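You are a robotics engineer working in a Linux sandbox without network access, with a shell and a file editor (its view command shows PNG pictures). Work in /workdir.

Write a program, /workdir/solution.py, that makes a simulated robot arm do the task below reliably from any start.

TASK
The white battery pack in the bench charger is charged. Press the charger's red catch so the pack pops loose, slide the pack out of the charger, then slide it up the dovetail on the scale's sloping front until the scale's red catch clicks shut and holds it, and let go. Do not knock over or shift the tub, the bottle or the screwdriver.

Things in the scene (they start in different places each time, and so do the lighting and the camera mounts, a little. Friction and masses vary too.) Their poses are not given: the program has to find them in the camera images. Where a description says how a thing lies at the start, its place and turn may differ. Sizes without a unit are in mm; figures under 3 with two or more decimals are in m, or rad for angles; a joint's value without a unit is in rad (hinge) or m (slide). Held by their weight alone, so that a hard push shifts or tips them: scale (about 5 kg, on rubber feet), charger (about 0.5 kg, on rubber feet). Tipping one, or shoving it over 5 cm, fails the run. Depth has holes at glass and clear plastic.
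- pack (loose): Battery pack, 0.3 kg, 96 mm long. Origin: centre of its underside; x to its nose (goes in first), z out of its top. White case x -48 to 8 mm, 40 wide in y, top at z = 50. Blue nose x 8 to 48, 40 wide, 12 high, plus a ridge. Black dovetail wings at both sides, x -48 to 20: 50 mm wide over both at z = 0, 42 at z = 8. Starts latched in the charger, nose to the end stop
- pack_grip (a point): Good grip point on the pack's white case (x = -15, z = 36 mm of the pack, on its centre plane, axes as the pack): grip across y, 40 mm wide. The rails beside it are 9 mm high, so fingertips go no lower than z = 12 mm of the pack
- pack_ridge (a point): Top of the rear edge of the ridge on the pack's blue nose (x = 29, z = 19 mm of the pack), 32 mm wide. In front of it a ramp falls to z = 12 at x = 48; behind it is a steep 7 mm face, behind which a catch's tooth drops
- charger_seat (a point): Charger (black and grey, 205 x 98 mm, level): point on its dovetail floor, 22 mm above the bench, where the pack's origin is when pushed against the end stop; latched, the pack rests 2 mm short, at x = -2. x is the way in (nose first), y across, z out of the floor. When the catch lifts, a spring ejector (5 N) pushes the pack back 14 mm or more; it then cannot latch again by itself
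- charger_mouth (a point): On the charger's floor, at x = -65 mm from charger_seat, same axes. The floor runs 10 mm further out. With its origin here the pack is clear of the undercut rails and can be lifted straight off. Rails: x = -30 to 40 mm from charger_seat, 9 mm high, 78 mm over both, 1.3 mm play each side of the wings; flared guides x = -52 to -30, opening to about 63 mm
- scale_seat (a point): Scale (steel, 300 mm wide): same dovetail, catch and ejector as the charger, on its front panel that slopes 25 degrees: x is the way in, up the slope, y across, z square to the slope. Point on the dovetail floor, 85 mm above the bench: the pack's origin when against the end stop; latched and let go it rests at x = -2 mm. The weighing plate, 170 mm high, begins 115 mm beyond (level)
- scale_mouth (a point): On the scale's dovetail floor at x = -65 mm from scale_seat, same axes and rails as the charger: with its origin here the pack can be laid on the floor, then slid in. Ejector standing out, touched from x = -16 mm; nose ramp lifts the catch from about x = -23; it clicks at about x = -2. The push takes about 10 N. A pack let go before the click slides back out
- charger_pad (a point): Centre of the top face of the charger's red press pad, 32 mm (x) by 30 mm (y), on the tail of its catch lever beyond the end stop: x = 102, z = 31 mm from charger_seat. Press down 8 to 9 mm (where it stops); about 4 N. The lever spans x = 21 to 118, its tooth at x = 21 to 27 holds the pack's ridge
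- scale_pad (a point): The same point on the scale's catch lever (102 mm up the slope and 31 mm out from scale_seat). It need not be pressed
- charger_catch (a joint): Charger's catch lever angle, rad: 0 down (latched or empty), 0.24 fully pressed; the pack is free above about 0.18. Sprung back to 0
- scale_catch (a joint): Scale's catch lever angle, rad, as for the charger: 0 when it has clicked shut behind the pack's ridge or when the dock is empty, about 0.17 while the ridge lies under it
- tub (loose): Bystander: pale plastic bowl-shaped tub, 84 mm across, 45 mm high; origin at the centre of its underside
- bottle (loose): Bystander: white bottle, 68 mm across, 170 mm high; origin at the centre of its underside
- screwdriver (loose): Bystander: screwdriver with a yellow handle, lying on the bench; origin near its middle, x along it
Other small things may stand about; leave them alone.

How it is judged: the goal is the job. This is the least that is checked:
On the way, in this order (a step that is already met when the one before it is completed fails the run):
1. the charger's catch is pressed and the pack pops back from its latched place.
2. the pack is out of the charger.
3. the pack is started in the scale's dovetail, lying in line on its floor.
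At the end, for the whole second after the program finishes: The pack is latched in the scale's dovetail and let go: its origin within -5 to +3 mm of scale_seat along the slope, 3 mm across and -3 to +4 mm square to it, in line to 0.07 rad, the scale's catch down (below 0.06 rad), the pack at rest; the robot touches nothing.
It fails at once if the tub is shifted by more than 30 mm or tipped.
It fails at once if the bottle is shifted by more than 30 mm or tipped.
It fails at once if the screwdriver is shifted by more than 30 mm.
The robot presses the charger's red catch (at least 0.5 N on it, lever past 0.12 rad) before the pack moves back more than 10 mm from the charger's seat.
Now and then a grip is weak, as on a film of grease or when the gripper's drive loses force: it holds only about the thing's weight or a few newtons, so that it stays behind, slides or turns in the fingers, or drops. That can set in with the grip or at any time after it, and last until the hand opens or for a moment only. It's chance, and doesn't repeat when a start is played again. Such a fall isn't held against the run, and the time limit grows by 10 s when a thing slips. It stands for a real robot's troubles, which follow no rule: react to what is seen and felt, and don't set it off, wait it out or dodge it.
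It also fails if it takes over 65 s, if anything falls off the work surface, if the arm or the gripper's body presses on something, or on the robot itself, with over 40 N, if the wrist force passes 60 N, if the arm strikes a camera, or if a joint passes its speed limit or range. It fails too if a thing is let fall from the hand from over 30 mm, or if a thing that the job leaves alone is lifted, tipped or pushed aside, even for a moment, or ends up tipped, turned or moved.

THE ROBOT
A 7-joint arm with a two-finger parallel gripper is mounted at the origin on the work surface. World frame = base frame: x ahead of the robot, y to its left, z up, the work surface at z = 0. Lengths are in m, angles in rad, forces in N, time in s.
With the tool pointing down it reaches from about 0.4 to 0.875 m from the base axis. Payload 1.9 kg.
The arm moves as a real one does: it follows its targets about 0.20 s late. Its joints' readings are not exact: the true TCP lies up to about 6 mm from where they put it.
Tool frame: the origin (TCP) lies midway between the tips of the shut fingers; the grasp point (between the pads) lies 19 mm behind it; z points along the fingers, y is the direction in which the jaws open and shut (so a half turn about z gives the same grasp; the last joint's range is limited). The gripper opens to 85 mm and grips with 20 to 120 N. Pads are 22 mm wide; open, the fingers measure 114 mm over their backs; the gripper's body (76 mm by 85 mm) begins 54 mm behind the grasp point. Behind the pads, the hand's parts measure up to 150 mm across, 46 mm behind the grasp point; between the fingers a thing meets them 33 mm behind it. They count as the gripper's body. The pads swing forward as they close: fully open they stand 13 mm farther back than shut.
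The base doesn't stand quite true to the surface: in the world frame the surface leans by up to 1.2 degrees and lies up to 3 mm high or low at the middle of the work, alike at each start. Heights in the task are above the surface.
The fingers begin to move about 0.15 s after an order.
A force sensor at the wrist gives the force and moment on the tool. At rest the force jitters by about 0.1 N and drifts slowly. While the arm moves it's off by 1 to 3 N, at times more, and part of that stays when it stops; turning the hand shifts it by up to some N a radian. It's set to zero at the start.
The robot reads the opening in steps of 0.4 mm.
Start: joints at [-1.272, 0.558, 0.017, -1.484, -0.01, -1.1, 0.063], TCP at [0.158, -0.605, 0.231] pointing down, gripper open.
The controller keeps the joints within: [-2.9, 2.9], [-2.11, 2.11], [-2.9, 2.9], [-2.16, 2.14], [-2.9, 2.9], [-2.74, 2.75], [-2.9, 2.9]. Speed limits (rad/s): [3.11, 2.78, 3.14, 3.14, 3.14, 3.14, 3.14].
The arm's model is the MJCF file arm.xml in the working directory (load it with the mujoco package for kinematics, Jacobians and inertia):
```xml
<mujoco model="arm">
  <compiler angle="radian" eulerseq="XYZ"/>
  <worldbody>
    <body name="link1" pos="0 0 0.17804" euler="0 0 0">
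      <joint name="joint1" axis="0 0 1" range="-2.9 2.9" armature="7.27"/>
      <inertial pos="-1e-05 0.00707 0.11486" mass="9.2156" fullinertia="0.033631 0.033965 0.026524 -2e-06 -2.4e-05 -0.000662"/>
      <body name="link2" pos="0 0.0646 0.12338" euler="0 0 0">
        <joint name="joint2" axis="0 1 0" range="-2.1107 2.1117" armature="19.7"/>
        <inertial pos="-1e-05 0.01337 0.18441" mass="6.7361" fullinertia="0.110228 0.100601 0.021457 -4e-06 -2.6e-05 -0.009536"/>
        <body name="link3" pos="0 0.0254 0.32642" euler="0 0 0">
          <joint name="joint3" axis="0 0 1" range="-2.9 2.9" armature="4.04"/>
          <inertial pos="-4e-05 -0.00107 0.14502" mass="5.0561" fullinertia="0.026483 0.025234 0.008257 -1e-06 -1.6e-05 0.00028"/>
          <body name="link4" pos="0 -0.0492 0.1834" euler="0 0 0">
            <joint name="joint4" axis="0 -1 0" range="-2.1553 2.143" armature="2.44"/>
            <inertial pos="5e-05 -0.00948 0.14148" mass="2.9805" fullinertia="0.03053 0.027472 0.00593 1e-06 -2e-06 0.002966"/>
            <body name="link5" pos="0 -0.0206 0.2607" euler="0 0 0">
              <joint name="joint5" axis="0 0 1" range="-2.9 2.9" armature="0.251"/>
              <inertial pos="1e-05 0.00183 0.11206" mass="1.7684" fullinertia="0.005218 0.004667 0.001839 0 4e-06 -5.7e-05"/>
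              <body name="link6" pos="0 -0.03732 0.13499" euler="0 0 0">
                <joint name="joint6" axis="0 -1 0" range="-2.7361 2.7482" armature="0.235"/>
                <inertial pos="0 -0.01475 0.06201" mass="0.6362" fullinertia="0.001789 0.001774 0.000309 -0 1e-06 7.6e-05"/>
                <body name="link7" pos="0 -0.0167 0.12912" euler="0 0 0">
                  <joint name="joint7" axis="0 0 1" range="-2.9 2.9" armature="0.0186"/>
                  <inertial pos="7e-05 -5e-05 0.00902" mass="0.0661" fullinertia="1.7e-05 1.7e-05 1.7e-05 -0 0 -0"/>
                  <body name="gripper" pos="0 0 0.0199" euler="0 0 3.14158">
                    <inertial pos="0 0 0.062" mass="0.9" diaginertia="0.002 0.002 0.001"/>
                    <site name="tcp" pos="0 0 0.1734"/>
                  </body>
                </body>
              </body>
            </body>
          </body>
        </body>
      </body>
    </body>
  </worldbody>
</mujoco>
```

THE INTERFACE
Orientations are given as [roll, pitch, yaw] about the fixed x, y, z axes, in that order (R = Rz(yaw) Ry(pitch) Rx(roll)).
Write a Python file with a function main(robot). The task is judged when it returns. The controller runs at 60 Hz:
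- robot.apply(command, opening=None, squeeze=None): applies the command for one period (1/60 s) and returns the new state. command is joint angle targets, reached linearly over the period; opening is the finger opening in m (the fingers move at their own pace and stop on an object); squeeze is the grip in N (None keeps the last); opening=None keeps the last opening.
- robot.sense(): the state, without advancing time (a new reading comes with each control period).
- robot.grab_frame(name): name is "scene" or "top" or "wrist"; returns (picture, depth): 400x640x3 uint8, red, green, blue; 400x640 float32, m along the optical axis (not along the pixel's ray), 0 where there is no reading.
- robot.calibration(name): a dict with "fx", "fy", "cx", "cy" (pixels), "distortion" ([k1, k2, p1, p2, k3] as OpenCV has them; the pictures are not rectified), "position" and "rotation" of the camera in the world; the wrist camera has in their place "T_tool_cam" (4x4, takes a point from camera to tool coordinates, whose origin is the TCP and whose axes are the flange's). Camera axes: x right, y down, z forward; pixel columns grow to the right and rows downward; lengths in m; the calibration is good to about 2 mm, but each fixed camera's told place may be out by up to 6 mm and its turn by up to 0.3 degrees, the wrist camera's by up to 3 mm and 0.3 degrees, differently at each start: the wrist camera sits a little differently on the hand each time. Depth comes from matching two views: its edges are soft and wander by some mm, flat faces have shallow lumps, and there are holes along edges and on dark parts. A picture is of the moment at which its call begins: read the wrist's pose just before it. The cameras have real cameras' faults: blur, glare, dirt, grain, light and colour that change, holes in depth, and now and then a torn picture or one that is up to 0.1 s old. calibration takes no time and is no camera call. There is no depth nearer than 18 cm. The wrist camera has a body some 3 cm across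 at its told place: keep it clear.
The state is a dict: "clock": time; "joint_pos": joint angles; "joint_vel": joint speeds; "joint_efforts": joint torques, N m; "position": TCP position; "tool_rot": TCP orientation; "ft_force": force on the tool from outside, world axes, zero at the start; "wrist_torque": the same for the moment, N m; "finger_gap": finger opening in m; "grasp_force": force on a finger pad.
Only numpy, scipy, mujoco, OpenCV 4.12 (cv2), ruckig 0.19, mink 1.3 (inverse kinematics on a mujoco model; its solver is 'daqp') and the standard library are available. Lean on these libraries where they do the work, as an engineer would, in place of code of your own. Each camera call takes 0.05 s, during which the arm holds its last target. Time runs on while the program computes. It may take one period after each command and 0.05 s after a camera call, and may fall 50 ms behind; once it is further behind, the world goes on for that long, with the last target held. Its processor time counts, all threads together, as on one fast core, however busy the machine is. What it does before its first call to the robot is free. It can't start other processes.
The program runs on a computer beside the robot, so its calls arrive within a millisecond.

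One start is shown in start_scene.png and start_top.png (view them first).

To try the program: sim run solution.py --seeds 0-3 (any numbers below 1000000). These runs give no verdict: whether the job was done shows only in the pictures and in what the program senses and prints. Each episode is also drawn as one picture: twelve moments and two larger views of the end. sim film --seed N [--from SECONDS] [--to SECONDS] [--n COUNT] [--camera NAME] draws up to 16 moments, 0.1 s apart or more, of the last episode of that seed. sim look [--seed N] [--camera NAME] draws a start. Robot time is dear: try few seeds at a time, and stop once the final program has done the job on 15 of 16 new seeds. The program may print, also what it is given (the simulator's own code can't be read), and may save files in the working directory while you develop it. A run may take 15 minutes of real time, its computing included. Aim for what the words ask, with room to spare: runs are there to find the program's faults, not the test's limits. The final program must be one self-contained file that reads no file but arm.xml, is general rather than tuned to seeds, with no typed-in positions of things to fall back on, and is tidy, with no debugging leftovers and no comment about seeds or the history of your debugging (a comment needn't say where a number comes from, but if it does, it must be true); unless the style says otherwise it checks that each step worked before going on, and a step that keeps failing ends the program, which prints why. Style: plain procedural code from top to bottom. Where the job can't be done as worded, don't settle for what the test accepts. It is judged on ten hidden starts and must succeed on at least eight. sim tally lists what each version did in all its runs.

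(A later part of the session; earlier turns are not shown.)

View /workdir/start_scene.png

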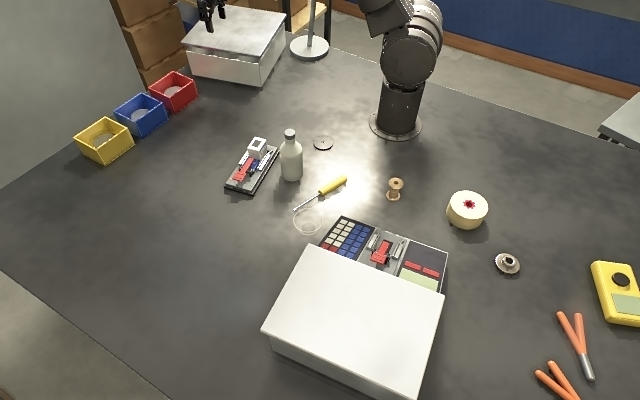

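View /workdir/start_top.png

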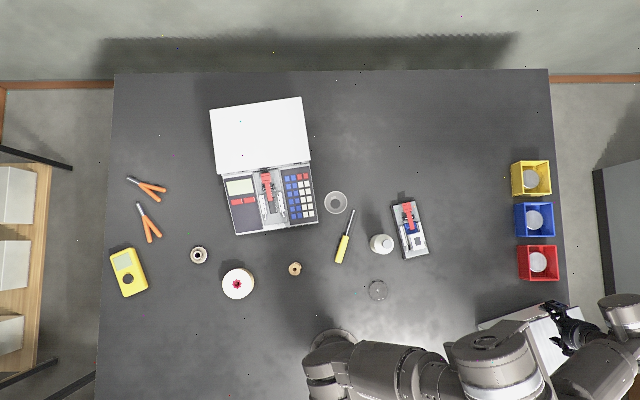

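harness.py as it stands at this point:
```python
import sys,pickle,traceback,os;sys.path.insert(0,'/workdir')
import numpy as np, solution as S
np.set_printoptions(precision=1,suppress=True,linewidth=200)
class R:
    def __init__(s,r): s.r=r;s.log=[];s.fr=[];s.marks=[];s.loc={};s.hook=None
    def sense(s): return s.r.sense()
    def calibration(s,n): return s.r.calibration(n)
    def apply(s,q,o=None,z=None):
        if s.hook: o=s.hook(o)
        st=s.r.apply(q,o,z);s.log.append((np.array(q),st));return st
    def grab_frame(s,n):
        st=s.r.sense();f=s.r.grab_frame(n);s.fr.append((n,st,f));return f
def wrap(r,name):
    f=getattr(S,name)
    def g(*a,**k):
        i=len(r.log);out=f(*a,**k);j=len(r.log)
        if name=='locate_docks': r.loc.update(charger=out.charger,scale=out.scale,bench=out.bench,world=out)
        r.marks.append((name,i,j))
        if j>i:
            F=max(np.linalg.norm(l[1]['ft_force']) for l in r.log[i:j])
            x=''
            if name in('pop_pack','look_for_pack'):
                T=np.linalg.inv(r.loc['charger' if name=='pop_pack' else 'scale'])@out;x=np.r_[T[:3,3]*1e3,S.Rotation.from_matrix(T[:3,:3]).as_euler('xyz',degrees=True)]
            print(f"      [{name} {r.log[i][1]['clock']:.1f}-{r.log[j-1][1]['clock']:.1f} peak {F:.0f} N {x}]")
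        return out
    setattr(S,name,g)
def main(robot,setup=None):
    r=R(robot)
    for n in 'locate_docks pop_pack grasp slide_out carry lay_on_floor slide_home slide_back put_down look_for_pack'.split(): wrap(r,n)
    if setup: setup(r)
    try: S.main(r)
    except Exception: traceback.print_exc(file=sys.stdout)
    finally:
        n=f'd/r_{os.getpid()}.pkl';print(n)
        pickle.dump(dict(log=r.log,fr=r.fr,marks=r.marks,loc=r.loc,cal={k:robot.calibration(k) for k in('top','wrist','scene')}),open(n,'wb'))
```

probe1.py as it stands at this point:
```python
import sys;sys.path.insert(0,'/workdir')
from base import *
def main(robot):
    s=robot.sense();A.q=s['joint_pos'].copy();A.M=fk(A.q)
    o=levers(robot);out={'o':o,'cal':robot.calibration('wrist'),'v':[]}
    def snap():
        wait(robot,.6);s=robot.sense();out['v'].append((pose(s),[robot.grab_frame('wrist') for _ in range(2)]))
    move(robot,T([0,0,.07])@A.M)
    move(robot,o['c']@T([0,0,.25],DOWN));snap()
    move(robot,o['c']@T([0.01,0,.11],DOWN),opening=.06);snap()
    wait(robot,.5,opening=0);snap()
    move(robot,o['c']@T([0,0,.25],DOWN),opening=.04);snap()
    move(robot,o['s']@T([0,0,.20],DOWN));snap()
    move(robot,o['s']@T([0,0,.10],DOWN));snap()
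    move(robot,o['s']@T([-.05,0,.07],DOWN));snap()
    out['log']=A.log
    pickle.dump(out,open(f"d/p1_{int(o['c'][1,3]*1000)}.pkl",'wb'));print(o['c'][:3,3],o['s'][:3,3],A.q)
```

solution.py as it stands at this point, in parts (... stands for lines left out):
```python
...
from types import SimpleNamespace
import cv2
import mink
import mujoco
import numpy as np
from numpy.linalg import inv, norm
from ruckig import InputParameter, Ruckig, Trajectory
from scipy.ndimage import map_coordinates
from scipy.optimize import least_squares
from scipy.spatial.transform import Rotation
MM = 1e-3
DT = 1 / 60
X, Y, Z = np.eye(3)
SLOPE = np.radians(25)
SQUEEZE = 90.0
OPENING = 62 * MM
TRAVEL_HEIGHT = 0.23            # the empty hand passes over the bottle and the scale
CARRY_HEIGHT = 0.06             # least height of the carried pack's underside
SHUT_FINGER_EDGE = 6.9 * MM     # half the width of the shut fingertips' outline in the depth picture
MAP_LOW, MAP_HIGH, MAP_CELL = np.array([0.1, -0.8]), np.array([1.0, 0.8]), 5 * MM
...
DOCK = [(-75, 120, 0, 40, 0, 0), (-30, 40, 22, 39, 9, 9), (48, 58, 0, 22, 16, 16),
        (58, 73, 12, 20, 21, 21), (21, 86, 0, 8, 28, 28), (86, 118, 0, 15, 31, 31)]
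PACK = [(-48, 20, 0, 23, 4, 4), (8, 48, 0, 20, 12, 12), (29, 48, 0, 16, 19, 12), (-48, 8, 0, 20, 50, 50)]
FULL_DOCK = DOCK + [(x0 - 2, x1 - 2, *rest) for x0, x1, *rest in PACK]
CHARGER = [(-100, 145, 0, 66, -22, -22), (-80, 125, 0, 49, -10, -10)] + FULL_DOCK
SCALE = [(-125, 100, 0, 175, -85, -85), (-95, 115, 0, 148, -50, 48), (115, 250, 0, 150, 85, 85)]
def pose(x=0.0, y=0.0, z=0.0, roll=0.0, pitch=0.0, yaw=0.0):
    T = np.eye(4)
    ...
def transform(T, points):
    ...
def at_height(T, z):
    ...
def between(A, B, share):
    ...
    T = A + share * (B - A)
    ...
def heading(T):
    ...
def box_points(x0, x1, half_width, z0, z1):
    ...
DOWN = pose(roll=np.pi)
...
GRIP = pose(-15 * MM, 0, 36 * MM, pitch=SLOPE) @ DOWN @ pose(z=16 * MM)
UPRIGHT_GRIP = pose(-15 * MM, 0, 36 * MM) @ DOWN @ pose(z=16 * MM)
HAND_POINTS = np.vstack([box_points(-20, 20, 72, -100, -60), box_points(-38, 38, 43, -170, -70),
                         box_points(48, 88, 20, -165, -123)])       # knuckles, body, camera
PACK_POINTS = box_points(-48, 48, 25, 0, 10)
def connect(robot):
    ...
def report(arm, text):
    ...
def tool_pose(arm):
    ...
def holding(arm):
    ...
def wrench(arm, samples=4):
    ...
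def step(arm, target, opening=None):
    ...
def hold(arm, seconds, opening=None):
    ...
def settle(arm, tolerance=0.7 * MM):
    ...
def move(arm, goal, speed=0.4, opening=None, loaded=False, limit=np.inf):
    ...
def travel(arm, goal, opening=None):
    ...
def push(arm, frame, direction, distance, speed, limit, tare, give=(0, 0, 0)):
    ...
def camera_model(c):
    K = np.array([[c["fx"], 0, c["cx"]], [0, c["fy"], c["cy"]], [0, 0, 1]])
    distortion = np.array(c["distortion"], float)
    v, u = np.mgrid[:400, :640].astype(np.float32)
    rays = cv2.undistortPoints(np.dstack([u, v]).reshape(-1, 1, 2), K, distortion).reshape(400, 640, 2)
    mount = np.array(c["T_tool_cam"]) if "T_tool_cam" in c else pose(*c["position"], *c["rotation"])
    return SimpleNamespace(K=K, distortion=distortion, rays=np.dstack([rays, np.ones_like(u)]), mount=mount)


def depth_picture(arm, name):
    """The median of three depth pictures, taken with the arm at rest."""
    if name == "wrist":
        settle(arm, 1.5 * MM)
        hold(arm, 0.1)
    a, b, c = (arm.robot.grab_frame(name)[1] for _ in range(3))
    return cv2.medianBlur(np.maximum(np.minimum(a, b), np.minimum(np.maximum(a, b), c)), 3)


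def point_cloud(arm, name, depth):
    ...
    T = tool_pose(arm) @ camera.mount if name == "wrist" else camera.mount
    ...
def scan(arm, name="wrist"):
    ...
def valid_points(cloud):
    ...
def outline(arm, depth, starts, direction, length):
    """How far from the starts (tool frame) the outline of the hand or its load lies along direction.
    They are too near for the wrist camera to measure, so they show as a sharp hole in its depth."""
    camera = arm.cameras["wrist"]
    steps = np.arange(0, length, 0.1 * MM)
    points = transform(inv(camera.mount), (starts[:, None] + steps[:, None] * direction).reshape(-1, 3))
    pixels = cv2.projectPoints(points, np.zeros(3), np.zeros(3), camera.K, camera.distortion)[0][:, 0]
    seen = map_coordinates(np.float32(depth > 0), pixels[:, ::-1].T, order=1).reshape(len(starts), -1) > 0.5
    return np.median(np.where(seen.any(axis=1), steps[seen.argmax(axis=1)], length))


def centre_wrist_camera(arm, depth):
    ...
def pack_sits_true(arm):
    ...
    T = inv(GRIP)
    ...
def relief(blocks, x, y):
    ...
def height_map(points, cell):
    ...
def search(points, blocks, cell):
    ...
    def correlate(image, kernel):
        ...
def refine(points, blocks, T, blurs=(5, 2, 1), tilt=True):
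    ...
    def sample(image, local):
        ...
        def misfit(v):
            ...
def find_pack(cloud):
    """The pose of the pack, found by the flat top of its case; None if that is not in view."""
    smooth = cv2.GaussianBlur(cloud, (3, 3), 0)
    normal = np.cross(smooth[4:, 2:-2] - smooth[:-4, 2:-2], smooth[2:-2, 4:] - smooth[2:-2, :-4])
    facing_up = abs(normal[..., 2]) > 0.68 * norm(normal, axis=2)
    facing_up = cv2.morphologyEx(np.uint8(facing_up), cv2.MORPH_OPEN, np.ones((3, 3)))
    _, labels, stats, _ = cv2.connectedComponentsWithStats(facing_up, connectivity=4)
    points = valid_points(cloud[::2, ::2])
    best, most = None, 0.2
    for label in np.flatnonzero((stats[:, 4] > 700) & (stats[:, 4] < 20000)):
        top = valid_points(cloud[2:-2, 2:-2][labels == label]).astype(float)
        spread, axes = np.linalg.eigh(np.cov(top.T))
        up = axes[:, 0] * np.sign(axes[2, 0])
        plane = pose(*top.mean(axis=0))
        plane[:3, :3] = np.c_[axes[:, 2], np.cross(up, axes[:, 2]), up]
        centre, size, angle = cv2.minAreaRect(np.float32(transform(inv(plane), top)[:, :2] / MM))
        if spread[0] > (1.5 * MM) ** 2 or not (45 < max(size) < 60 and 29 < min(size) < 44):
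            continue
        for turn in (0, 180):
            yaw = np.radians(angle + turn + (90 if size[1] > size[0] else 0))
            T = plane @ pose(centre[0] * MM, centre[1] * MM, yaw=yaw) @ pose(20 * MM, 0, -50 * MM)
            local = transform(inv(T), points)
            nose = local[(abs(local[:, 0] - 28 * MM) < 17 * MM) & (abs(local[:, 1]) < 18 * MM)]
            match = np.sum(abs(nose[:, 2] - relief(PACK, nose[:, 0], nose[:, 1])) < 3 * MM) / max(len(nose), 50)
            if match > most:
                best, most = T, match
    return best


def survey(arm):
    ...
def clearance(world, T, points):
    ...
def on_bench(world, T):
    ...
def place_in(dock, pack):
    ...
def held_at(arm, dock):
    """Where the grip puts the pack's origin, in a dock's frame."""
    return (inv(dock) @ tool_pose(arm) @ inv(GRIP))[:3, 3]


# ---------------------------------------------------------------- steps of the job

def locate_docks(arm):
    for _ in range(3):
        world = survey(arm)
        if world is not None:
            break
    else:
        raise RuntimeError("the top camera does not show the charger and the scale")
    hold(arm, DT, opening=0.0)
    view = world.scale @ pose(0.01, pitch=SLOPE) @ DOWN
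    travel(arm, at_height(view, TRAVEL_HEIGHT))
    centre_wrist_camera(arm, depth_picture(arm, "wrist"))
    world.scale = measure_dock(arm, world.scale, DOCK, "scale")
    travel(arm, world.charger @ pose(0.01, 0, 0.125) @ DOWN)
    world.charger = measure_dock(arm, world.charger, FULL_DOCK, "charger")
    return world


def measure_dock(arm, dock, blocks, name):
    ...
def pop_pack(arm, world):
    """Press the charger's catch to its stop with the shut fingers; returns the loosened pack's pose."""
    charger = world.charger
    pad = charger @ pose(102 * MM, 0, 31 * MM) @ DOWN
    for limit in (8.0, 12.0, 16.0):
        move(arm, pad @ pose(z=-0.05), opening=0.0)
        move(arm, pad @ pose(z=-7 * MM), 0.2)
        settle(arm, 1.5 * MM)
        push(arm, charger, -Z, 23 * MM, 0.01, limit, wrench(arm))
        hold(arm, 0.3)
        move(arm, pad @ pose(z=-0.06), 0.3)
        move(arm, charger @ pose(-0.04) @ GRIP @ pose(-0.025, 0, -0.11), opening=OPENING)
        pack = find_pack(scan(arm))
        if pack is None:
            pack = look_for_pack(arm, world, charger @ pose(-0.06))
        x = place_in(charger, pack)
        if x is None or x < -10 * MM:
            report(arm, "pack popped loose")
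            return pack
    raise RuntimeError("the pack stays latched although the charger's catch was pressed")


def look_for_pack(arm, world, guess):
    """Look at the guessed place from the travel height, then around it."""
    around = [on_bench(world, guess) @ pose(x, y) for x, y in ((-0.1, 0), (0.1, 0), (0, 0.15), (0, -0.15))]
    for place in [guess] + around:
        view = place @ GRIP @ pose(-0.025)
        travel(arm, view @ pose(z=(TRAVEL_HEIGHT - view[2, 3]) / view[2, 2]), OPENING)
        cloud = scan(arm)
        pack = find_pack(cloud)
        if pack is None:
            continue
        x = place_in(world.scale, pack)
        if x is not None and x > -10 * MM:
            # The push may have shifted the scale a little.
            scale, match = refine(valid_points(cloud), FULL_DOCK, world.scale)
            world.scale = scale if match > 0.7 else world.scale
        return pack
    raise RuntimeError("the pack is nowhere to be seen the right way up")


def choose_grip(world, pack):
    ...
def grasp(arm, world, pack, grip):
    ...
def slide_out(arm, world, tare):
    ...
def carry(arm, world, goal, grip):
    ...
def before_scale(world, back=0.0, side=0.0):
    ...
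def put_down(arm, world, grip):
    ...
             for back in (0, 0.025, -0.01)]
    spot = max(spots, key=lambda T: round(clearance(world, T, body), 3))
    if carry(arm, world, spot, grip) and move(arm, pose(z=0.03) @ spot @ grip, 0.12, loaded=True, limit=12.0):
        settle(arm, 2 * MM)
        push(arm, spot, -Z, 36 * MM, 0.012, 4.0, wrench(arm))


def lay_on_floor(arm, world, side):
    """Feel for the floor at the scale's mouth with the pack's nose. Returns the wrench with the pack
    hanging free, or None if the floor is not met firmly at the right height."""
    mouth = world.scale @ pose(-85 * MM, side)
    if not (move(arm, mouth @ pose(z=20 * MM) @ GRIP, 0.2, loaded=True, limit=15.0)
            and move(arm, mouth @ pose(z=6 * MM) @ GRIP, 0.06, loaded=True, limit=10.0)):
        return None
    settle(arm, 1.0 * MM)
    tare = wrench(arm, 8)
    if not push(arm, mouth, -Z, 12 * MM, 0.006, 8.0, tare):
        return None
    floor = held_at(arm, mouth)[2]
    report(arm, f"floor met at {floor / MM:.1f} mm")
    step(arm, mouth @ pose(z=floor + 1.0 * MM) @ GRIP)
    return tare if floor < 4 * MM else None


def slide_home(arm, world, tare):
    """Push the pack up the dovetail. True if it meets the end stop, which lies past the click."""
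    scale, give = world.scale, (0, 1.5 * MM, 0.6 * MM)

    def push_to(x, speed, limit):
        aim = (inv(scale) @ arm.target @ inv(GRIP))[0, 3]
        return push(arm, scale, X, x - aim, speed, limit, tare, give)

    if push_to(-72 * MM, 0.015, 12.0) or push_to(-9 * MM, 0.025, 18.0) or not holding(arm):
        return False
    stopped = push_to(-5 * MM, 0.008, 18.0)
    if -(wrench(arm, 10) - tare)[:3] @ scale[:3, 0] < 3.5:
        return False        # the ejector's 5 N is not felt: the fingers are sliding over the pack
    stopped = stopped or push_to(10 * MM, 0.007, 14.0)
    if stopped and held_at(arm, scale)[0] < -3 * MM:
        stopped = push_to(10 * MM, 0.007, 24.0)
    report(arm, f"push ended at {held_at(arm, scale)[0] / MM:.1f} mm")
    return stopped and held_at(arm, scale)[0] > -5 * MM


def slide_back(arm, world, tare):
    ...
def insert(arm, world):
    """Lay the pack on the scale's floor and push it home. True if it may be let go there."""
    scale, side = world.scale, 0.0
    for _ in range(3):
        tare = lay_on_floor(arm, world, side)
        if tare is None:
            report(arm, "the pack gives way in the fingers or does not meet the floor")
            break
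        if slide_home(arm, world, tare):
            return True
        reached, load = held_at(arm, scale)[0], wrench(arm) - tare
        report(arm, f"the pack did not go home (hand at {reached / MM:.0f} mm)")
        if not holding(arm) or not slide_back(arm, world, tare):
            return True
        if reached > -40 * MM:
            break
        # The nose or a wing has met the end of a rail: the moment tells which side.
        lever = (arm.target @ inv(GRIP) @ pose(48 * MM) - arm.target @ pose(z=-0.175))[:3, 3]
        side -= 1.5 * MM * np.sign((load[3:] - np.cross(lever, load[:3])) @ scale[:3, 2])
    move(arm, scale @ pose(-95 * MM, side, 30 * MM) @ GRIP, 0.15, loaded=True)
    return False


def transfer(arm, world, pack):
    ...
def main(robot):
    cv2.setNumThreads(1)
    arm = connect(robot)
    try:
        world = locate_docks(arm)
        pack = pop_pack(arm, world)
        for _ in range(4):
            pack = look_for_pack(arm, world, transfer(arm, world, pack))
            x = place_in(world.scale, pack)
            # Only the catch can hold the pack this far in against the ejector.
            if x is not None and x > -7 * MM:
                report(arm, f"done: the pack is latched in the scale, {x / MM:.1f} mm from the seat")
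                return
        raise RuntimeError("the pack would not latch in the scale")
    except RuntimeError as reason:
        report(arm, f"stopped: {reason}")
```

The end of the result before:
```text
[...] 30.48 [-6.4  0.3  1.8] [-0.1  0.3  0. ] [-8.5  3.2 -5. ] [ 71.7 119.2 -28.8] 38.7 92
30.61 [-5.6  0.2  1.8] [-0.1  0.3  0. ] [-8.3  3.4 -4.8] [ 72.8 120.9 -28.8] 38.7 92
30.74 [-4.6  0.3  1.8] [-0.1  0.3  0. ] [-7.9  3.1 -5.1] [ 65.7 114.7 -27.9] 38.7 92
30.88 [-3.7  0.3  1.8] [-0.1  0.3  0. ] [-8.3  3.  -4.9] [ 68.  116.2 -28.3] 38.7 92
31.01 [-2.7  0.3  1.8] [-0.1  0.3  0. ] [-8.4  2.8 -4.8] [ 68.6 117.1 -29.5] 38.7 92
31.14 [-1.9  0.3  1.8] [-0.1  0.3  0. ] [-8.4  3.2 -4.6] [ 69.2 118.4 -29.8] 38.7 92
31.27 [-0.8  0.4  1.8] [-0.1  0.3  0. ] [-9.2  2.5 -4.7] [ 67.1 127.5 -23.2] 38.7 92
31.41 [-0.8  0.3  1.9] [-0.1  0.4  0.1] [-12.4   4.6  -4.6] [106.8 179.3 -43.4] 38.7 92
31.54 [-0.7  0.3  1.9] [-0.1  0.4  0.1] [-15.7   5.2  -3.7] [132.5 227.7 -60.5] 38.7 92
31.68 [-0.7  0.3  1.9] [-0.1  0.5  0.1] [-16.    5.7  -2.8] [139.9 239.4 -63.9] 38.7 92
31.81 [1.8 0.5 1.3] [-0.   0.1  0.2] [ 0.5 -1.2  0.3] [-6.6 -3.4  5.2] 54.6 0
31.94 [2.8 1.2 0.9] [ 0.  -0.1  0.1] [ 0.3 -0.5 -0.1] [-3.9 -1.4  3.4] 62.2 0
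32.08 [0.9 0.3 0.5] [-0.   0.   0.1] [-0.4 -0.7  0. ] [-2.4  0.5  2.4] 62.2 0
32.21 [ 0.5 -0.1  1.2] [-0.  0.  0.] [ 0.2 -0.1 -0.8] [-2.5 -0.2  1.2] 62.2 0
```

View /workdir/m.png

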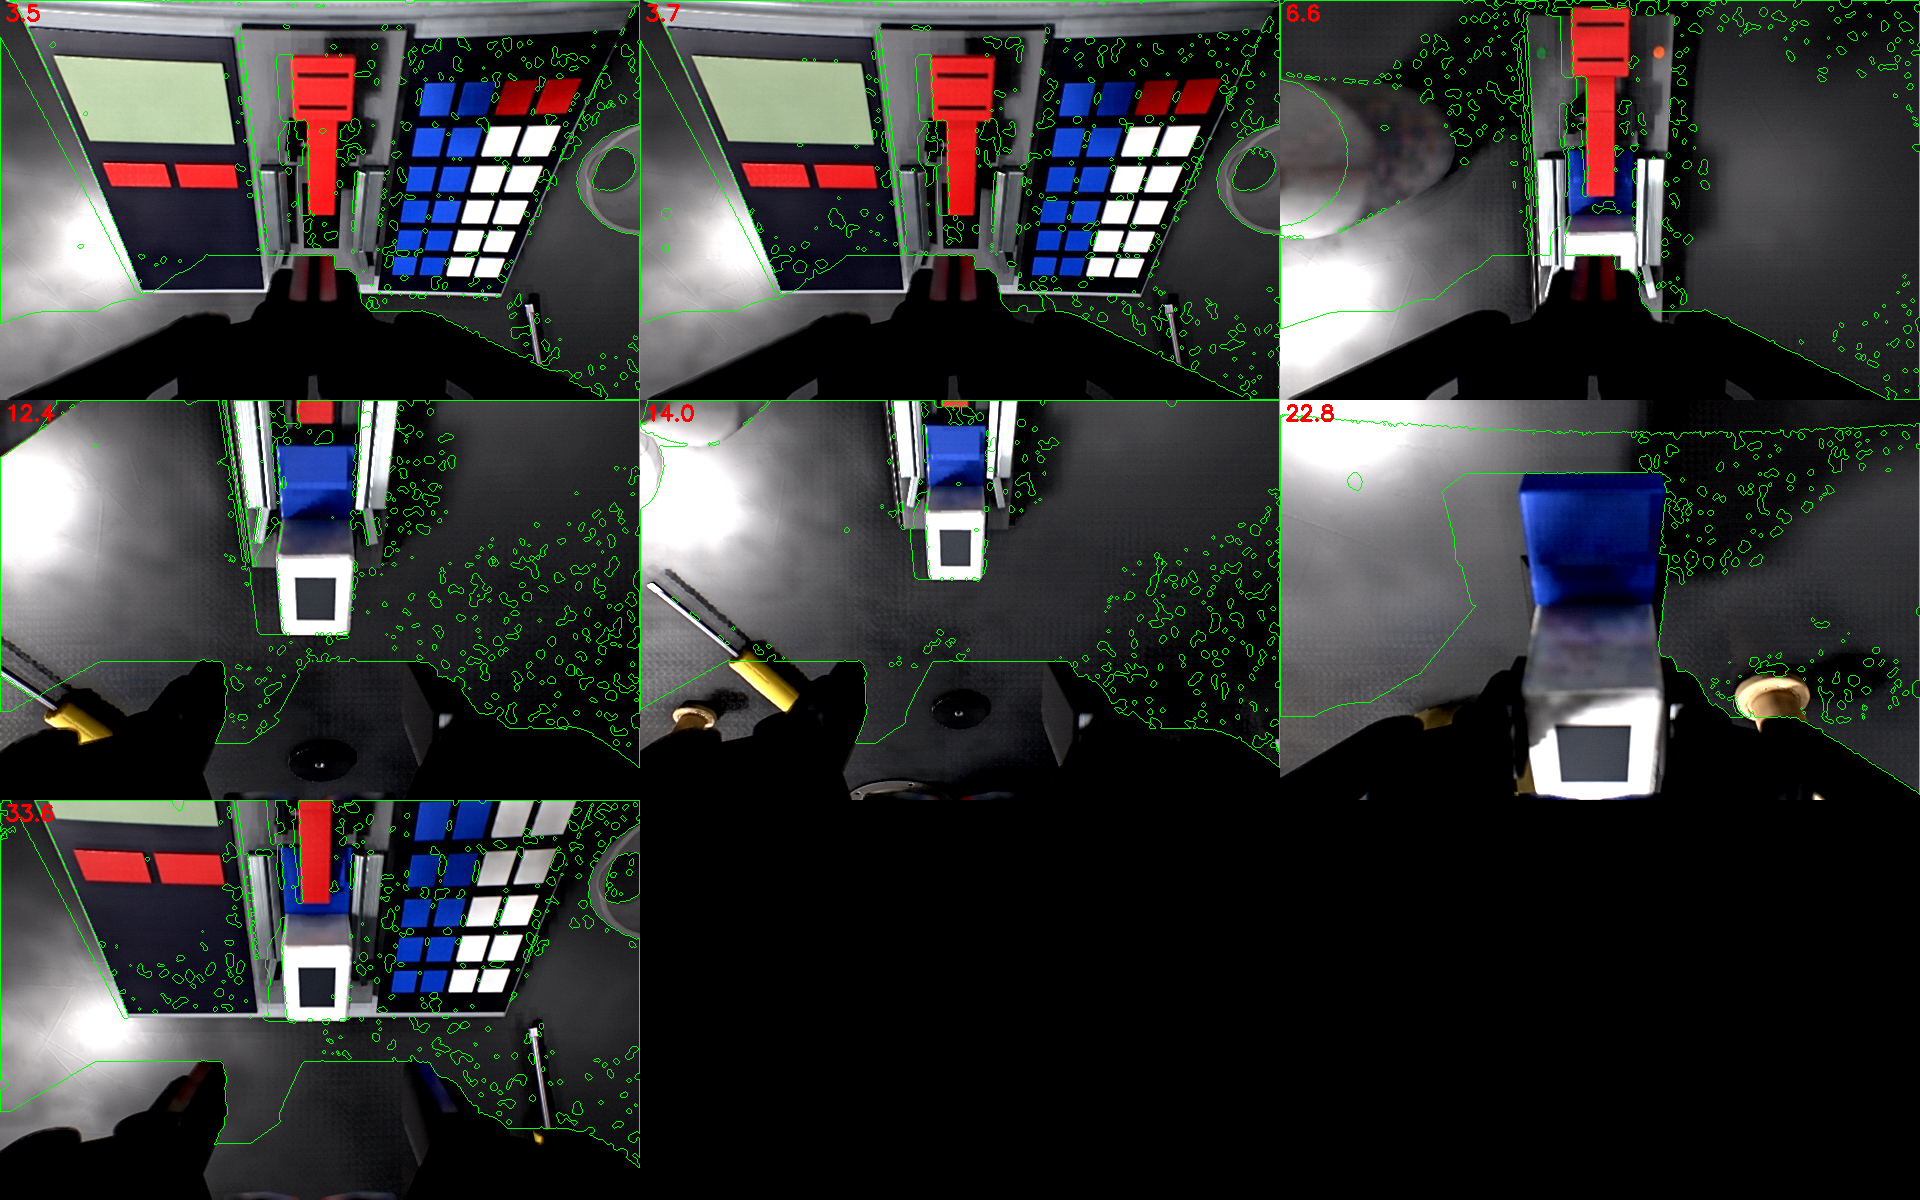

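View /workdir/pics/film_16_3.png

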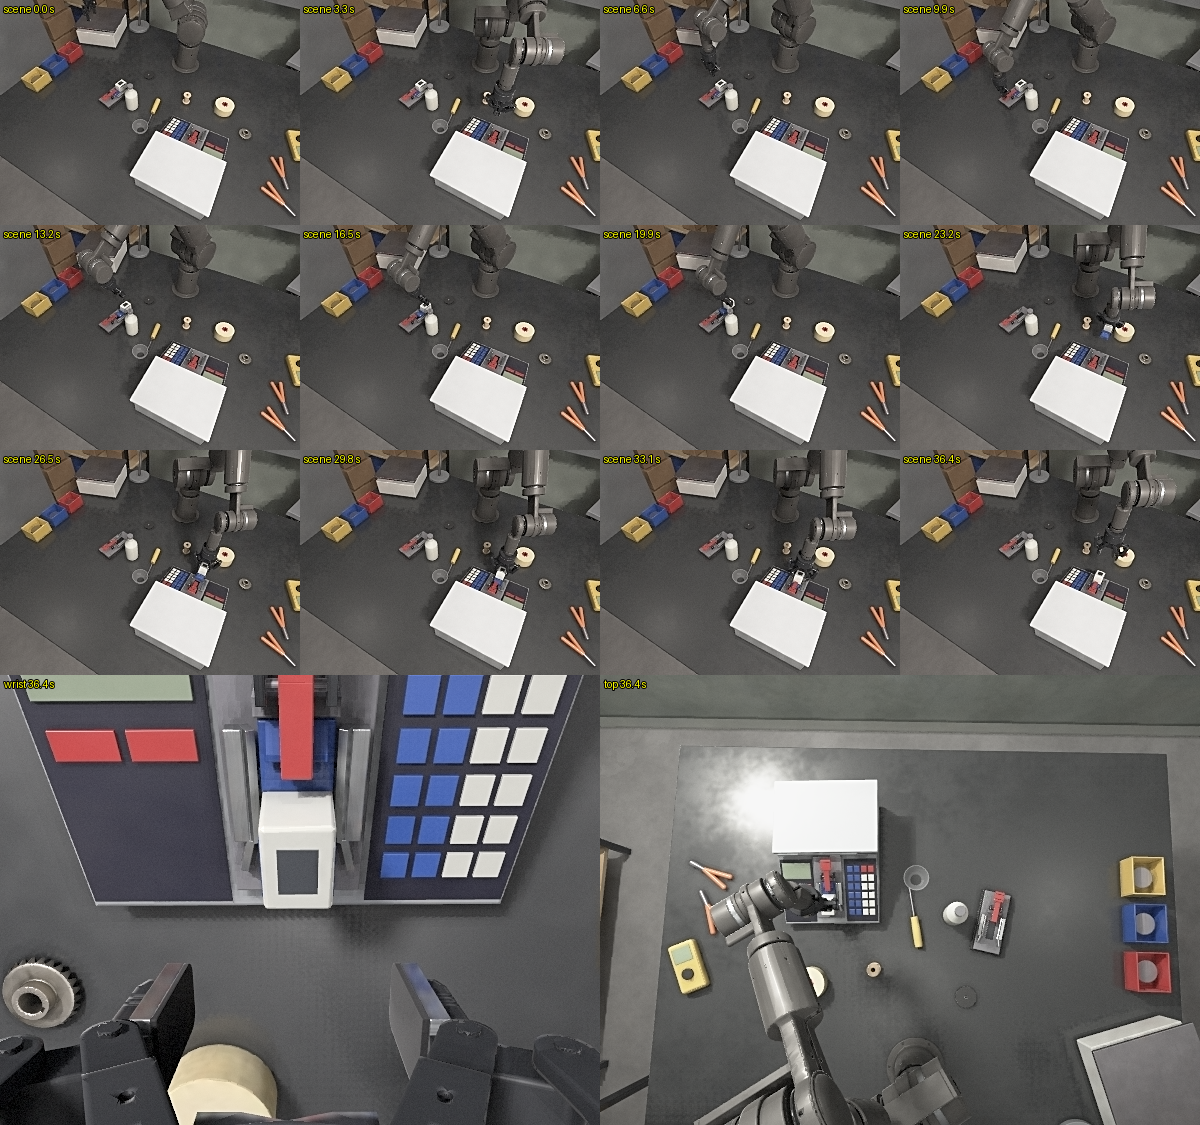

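```bash
cd /workdir; cat > t3.py <<'E'
import pickle,glob,time,solution as S
from solution import *
np.set_printoptions(precision=1,suppress=True,linewidth=200)
class Fake:
    def __init__(s,fr): s.fr=list(fr)
    def grab_frame(s,n): s.fr.append(s.fr.pop(0));return s.fr[-1]
S.settle=S.hold=lambda *a,**k:0
I=[]
for f in sorted(glob.glob('d/r_136*')):
    o=pickle.load(open(f,'rb'));fr=o['fr'];row=[]
    for i in (12,15,21):
        arm=SimpleNamespace(robot=Fake([x[2] for x in fr[i:i+3]]),state=fr[i][1],cameras={'wrist':camera_model(o['cal']['wrist'])})
        cloud=scan(arm)
        smooth = cv2.GaussianBlur(cloud, (3, 3), 0)
        normal = np.cross(smooth[4:, 2:-2] - smooth[:-4, 2:-2], smooth[2:-2, 4:] - smooth[2:-2, :-4])
        up = abs(normal[..., 2]) > 0.68 * norm(normal, axis=2)
        up = cv2.morphologyEx(np.uint8(up), cv2.MORPH_OPEN, np.ones((3, 3)))
        _, labels, stats, _ = cv2.connectedComponentsWithStats(up, connectivity=4)
        np.random.seed(0);c=np.random.randint(50,255,(len(stats),3)).astype(np.uint8);c[0]=0;row.append(c[labels][:300,170:470])
        for l in np.flatnonzero((stats[:, 4] > 700) & (stats[:, 4] < 20000)):
            top = valid_points(cloud[2:-2, 2:-2][labels == l]).astype(float);sp,ax=np.linalg.eigh(np.cov(top.T))
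            sz=cv2.minAreaRect(np.float32(top@ax[:,1:]*1000))[1]
            if 30<max(sz)<80 and min(sz)>25:print(f,i,len(top),np.array(sz),np.sqrt(sp[0])*1000)
    I.append(np.vstack(row))
cv2.imwrite('m.png',np.hstack(I))
E
python t3.py
```

View /workdir/m.png

```text
d/r_13647.pkl 15 3349 [52.4 35.9] 0.4202391255825953
d/r_13647.pkl 21 4307 [36.5 51.5] 0.5100785827228194
d/r_13648.pkl 15 3349 [36.1 52.2] 0.48457059352618587
d/r_13648.pkl 21 4235 [36.6 51.7] 0.42890133135302005
d/r_13649.pkl 15 3446 [52.8 36.2] 0.43982019513392284
d/r_13649.pkl 21 4342 [51.  36.2] 0.4990672372179619
d/r_13650.pkl 15 3246 [52. 36.] 0.40538589872802994
d/r_13650.pkl 21 4318 [36.6 52.1] 0.5405072739521684
```

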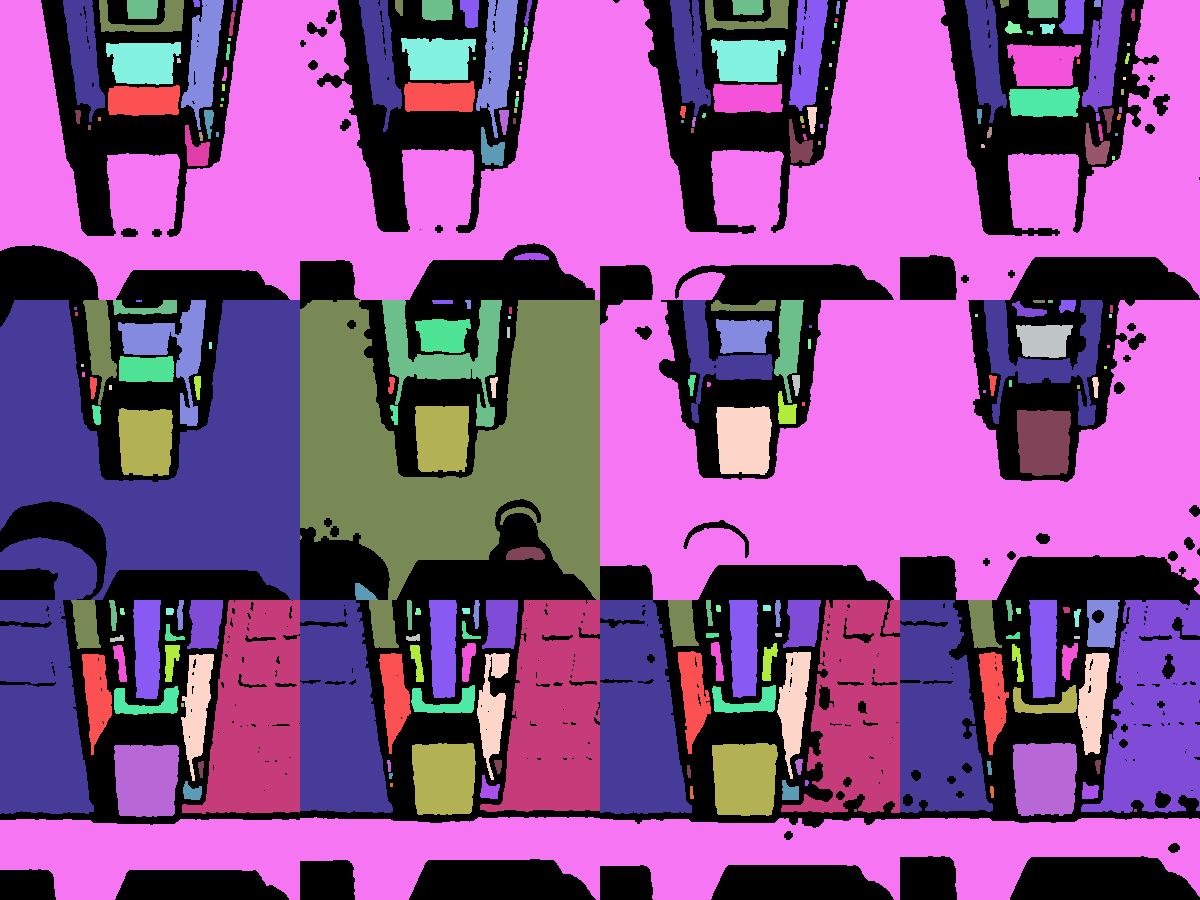

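```bash
cd /workdir; python - <<'E'
s=open('solution.py').read()
def rep(a,b):
    global s
    assert s.count(a)==1,a
    s=s.replace(a,b)
rep('''    normal = np.cross(smooth[4:, 2:-2] - smooth[:-4, 2:-2], smooth[2:-2, 4:] - smooth[2:-2, :-4])
    facing_up = abs(normal[..., 2]) > 0.68 * norm(normal, axis=2)
    facing_up = cv2.morphologyEx(np.uint8(facing_up), cv2.MORPH_OPEN, np.ones((3, 3)))
''','''    down, right = smooth[4:, 2:-2] - smooth[:-4, 2:-2], smooth[2:-2, 4:] - smooth[2:-2, :-4]
    normal = np.cross(down, right)
    unbroken = np.maximum(norm(down, axis=2), norm(right, axis=2)) < 9 * MM
    facing_up = unbroken & (abs(normal[..., 2]) > 0.68 * norm(normal, axis=2))
    facing_up = cv2.morphologyEx(np.uint8(facing_up), cv2.MORPH_OPEN, np.ones((3, 3)))
''')
rep("(45 < max(size) < 60 and 29 < min(size) < 44)","(46 < max(size) < 59 and 30 < min(size) < 43)")
rep('''    return np.median(np.where(seen.any(axis=1), steps[seen.argmax(axis=1)], length))''',
'''    # Holes in the background can only widen the outline, so the narrower readings are trusted.
    return np.percentile(np.where(seen.any(axis=1), steps[seen.argmax(axis=1)], length), 25)''')
rep('''def depth_picture(arm, name):
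    """The median of three depth pictures, taken with the arm at rest."""''','''def depth_picture(arm, name):
    """Three depth pictures, taken with the arm at rest, merged into one with fewer holes."""''')
rep('''    return cv2.medianBlur(np.maximum(np.minimum(a, b), np.minimum(np.maximum(a, b), c)), 3)''',
'''    median = np.maximum(np.minimum(a, b), np.minimum(np.maximum(a, b), c))
    return cv2.medianBlur(np.where(median > 0, median, np.maximum(np.maximum(a, b), c)), 3)''')
rep("floor + 1.0 * MM","floor + 0.7 * MM")
rep("(0, 1.5 * MM, 0.6 * MM)","(0, 1.5 * MM, 0.4 * MM)")
rep('''    """Look at the guessed place from the travel height, then around it."""''','''    """Look at the guessed place from the travel height, then around it. Returns the pack's pose and the scan."""''')
rep('''        if pack is None:
            continue
        x = place_in(world.scale, pack)
        if x is not None and x > -10 * MM:
            # The push may have shifted the scale a little.
            scale, match = refine(valid_points(cloud), FULL_DOCK, world.scale)
            world.scale = scale if match > 0.7 else world.scale
        return pack
    raise RuntimeError("the pack is nowhere to be seen the right way up")
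''','''        if pack is not None:
            return pack, cloud
    raise RuntimeError("the pack is nowhere to be seen the right way up")


def latched(world, pack, cloud):
    """Whether the scan shows the pack at the scale's seat with the catch down behind its ridge."""
    if norm(pack[:3, 3] - world.scale[:3, 3]) > 20 * MM:
        return False
    points = valid_points(cloud)
    scale, match = refine(points, FULL_DOCK, world.scale)       # the push may have shifted it a little
    if match > 0.75:
        world.scale = scale
    x, local = place_in(world.scale, pack), transform(inv(world.scale), points)
    tooth = local[(abs(local[:, 0] - 30 * MM) < 5 * MM) & (abs(local[:, 1]) < 5 * MM), 2]
    return x is not None and x > -6 * MM and (len(tooth) < 20 or np.median(tooth) < 31 * MM)
''')
rep("pack = look_for_pack(arm, world, charger @ pose(-0.06))","pack, _ = look_for_pack(arm, world, charger @ pose(-0.06))")
rep('''            pack = look_for_pack(arm, world, transfer(arm, world, pack))
            x = place_in(world.scale, pack)
            # Only the catch can hold the pack this far in against the ejector.
            if x is not None and x > -7 * MM:
                report(arm, f"done: the pack is latched in the scale, {x / MM:.1f} mm from the seat")
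''','''            pack, cloud = look_for_pack(arm, world, transfer(arm, world, pack))
            if latched(world, pack, cloud):
                report(arm, "done: the pack is latched in the scale")
''')
open('solution.py','w').write(s)
h=open('harness.py').read()
h=h.replace("else 'scale'])@out;","else 'scale'])@(out if name=='pop_pack' else out[0]);")
open('harness.py','w').write(h)
E
cat > inj.py <<'E'
import sys;sys.path.insert(0,'/workdir')
import harness, solution as S, numpy as np
def drop_in(r,name,delay,hold=12):
    f=getattr(S,name);st={'n':None,'done':False}
    def g(*a,**k):
        if st['n'] is None: st['n']=0
        return f(*a,**k)
    setattr(S,name,g)
    def hook(o):
        if st['n'] is None or st['done']: return o
        st['n']+=1
        if st['n']<delay*60: return o
        if st['n']<delay*60+hold: return .056
        st['done']=True;print('INJECTED DROP');return 0.
    r.hook=hook
def once(name,fn):
    f=getattr(S,name);st=[0]
    def g(*a,**k):
        st[0]+=1
        return fn(f,*a,**k) if st[0]==1 else f(*a,**k)
    setattr(S,name,g)
def fake_weak(f,arm,world,tare):
    S.push(arm,world.scale,S.X,.075,.025,18,tare);return False
def bad_y(f,arm):
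    w=f(arm);w.scale=w.scale@S.pose(y=.003);return w
def run(robot,mode):
    def setup(r):
        if mode=='carry': drop_in(r,'carry',1.4)
        if mode=='hover': drop_in(r,'lay_on_floor',1.8)
        if mode=='slide': drop_in(r,'slide_home',2.8)
        if mode=='lift': drop_in(r,'slide_out',1.0)
        if mode=='weak': once('slide_home',fake_weak)
        if mode=='y': once('locate_docks',bad_y)
    harness.main(robot,setup)
E
for m in carry hover slide lift weak y; do printf "import sys;sys.path.insert(0,'/workdir')\nimport inj\ndef main(robot): inj.run(robot,'$m')\n" > i_$m.py; done
rm d/r_*; sim run i_carry.py --seeds 6; sim run i_weak.py --seeds 7; sim run i_hover.py --seeds 8
```

```text
seed 6: ran (47.65 s, 1.13 s of it while the program computed)
  peaks (forces smoothed over 0.04 s; joint_speed as a share of its limit): {'wrist_N': 21.61, 'joint_speed': 0.29}
  printed:
      3.3 s  scale measured, 84% of the points fit
      6.2 s  charger measured, 86% of the points fit
          [locate_docks 1.0-6.2 peak 4 N ]
     12.1 s  pack popped loose
          [pop_pack 6.4-12.1 peak 16 N [-40.2   0.5  -0.9  -0.1  -0.1   0.4]]
          [grasp 12.3-15.2 peak 25 N ]
          [slide_out 15.2-16.5 peak 3 N ]
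     16.5 s  carrying at 70 mm, 2
    INJECTED DROP
          [carry 16.6-18.2 peak 5 N ]
     18.2 s  the pack was lost on the way
          [look_for_pack 18.7-20.7 peak 4 N [-185.6  323.2   -9.8  -15.2   20.4  -35.8]]
          [grasp 20.8-24.8 peak 44 N ]
     24.8 s  carrying at 70 mm, 2
          [carry 24.8-27.7 peak 6 N ]
     28.0 s  nose outline off by 0.2 mm at the tip, -0.4 mm at the side
     31.8 s  floor met at -0.6 mm
          [lay_on_floor 28.2-31.8 peak 11 N ]
          [slide_home 31.9-34.2 peak 22 N ]
     34.2 s  the pack did not go home (hand at -47 mm)
          [slide_back 34.2-35.3 peak 27 N ]
     38.4 s  floor met at -0.8 mm
          [lay_on_floor 35.3-38.4 peak 10 N ]
     43.9 s  push ended at 0.5 mm
          [slide_home 38.4-43.9 peak 17 N ]
          [look_for_pack 44.4-46.0 peak 3 N [ 0.6 -0.4 -0.9  0.1  0.4 -0.4]]
     46.0 s  done: the pack is latched in the scale
    d/r_20447.pkl
seed 6 drawn, picture: /workdir/pics/film_17_6.png
1 run
seed 7: stopped at 65.00 s: out of time (65.0 s, 0.42 s of it while the program computed)
  peaks (forces smoothed over 0.04 s; joint_speed as a share of its limit): {'wrist_N': 39.62, 'joint_speed': 0.41}
  printed:
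      3.4 s  scale measured, 85% of the points fit
      6.3 s  charger measured, 86% of the points fit
          [locate_docks 0.5-6.3 peak 6 N ]
     12.2 s  pack popped loose
          [pop_pack 6.5-12.2 peak 18 N [-36.6  -1.2  -1.   -0.6  -0.1  -0.3]]
          [grasp 12.4-15.3 peak 27 N ]
          [slide_out 15.3-16.7 peak 5 N ]
     16.7 s  carrying at 101 mm, 4
          [carry 16.7-22.0 peak 6 N ]
     22.3 s  nose outline off by -0.1 mm at the tip, -0.1 mm at the side
     25.6 s  floor met at -0.2 mm
          [lay_on_floor 22.5-25.6 peak 10 N ]
     26.8 s  the pack did not go home (hand at -75 mm)
          [slide_back 26.8-27.1 peak 38 N ]
          [lay_on_floor 27.1-27.2 peak 15 N ]
     27.2 s  the pack gives way in the fingers or does not meet the floor
     27.9 s  putting the pack down to grip it afresh
     27.9 s  carrying at 103 mm, 2
          [carry 27.9-30.8 peak 5 N ]
          [put_down 27.9-33.8 peak 14 N ]
          [look_for_pack 34.3-36.2 peak 4 N [-181.9   39.9  -10.     0.3   25.     0.9]]
          [grasp 36.4-40.1 peak 46 N ]
     40.1 s  carrying at 65 mm, 2
          [carry 40.1-41.6 peak 5 N ]
     41.9 s  nose outline off by 1.1 mm at the tip, 0.3 mm at the side
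     45.2 s  floor met at -0.9 mm
          [lay_on_floor 42.0-45.2 peak 10 N ]
          [slide_home 45.3-46.7 peak 36 N ]
     46.7 s  the pack did not go home (hand at -76 mm)
          [slide_back 46.7-47.0 peak 33 N ]
          [lay_on_floor 47.0-47.1 peak 13 N ]
     47.1 s  the pack gives way in the fingers or does not meet the floor
     47.8 s  putting the pack down to grip it afresh
     47.8 s  carrying at 103 mm, 2
          [carry 47.8-50.7 peak 5 N ]
          [put_down 47.8-53.8 peak 33 N ]
          [look_for_pack 54.3-56.2 peak 4 N [-180.4   39.2  -10.7    0.    25.2    0.2]]
          [grasp 56.4-60.1 peak 45 N ]
     60.1 s  carrying at 65 mm, 2
          [carry 60.1-61.6 peak 6 N ]
     61.9 s  nose outline off by 0.5 mm at the tip, 0.1 mm at the side
    d/r_22317.pkl
seed 7 drawn, picture: /workdir/pics/film_18_7.png
1 run
seed 8: ran (33.12 s, 0.81 s of it while the program computed)
  peaks (forces smoothed over 0.04 s; joint_speed as a share of its limit): {'wrist_N': 17.21, 'joint_speed': 0.45}
  printed:
      3.1 s  scale measured, 85% of the points fit
      5.7 s  charger measured, 87% of the points fit
          [locate_docks 0.9-5.7 peak 6 N ]
     11.5 s  pack popped loose
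          [pop_pack 5.9-11.5 peak 18 N [-45.   -0.3  -0.7  -0.3  -0.2   0. ]]
          [grasp 11.6-14.5 peak 28 N ]
          [slide_out 14.5-15.7 peak 5 N ]
     15.7 s  carrying at 65 mm, 2
          [carry 15.8-19.1 peak 6 N ]
     19.4 s  nose outline off by -0.7 mm at the tip, 0.0 mm at the side
    INJECTED DROP
     22.4 s  floor met at 5.6 mm
          [lay_on_floor 19.6-22.4 peak 15 N ]
     22.4 s  the pack gives way in the fingers or does not meet the floor
     31.6 s  stopped: the pack is nowhere to be seen the right way up
    d/r_24505.pkl
seed 8 drawn, picture: /workdir/pics/film_19_8.png
1 run
```

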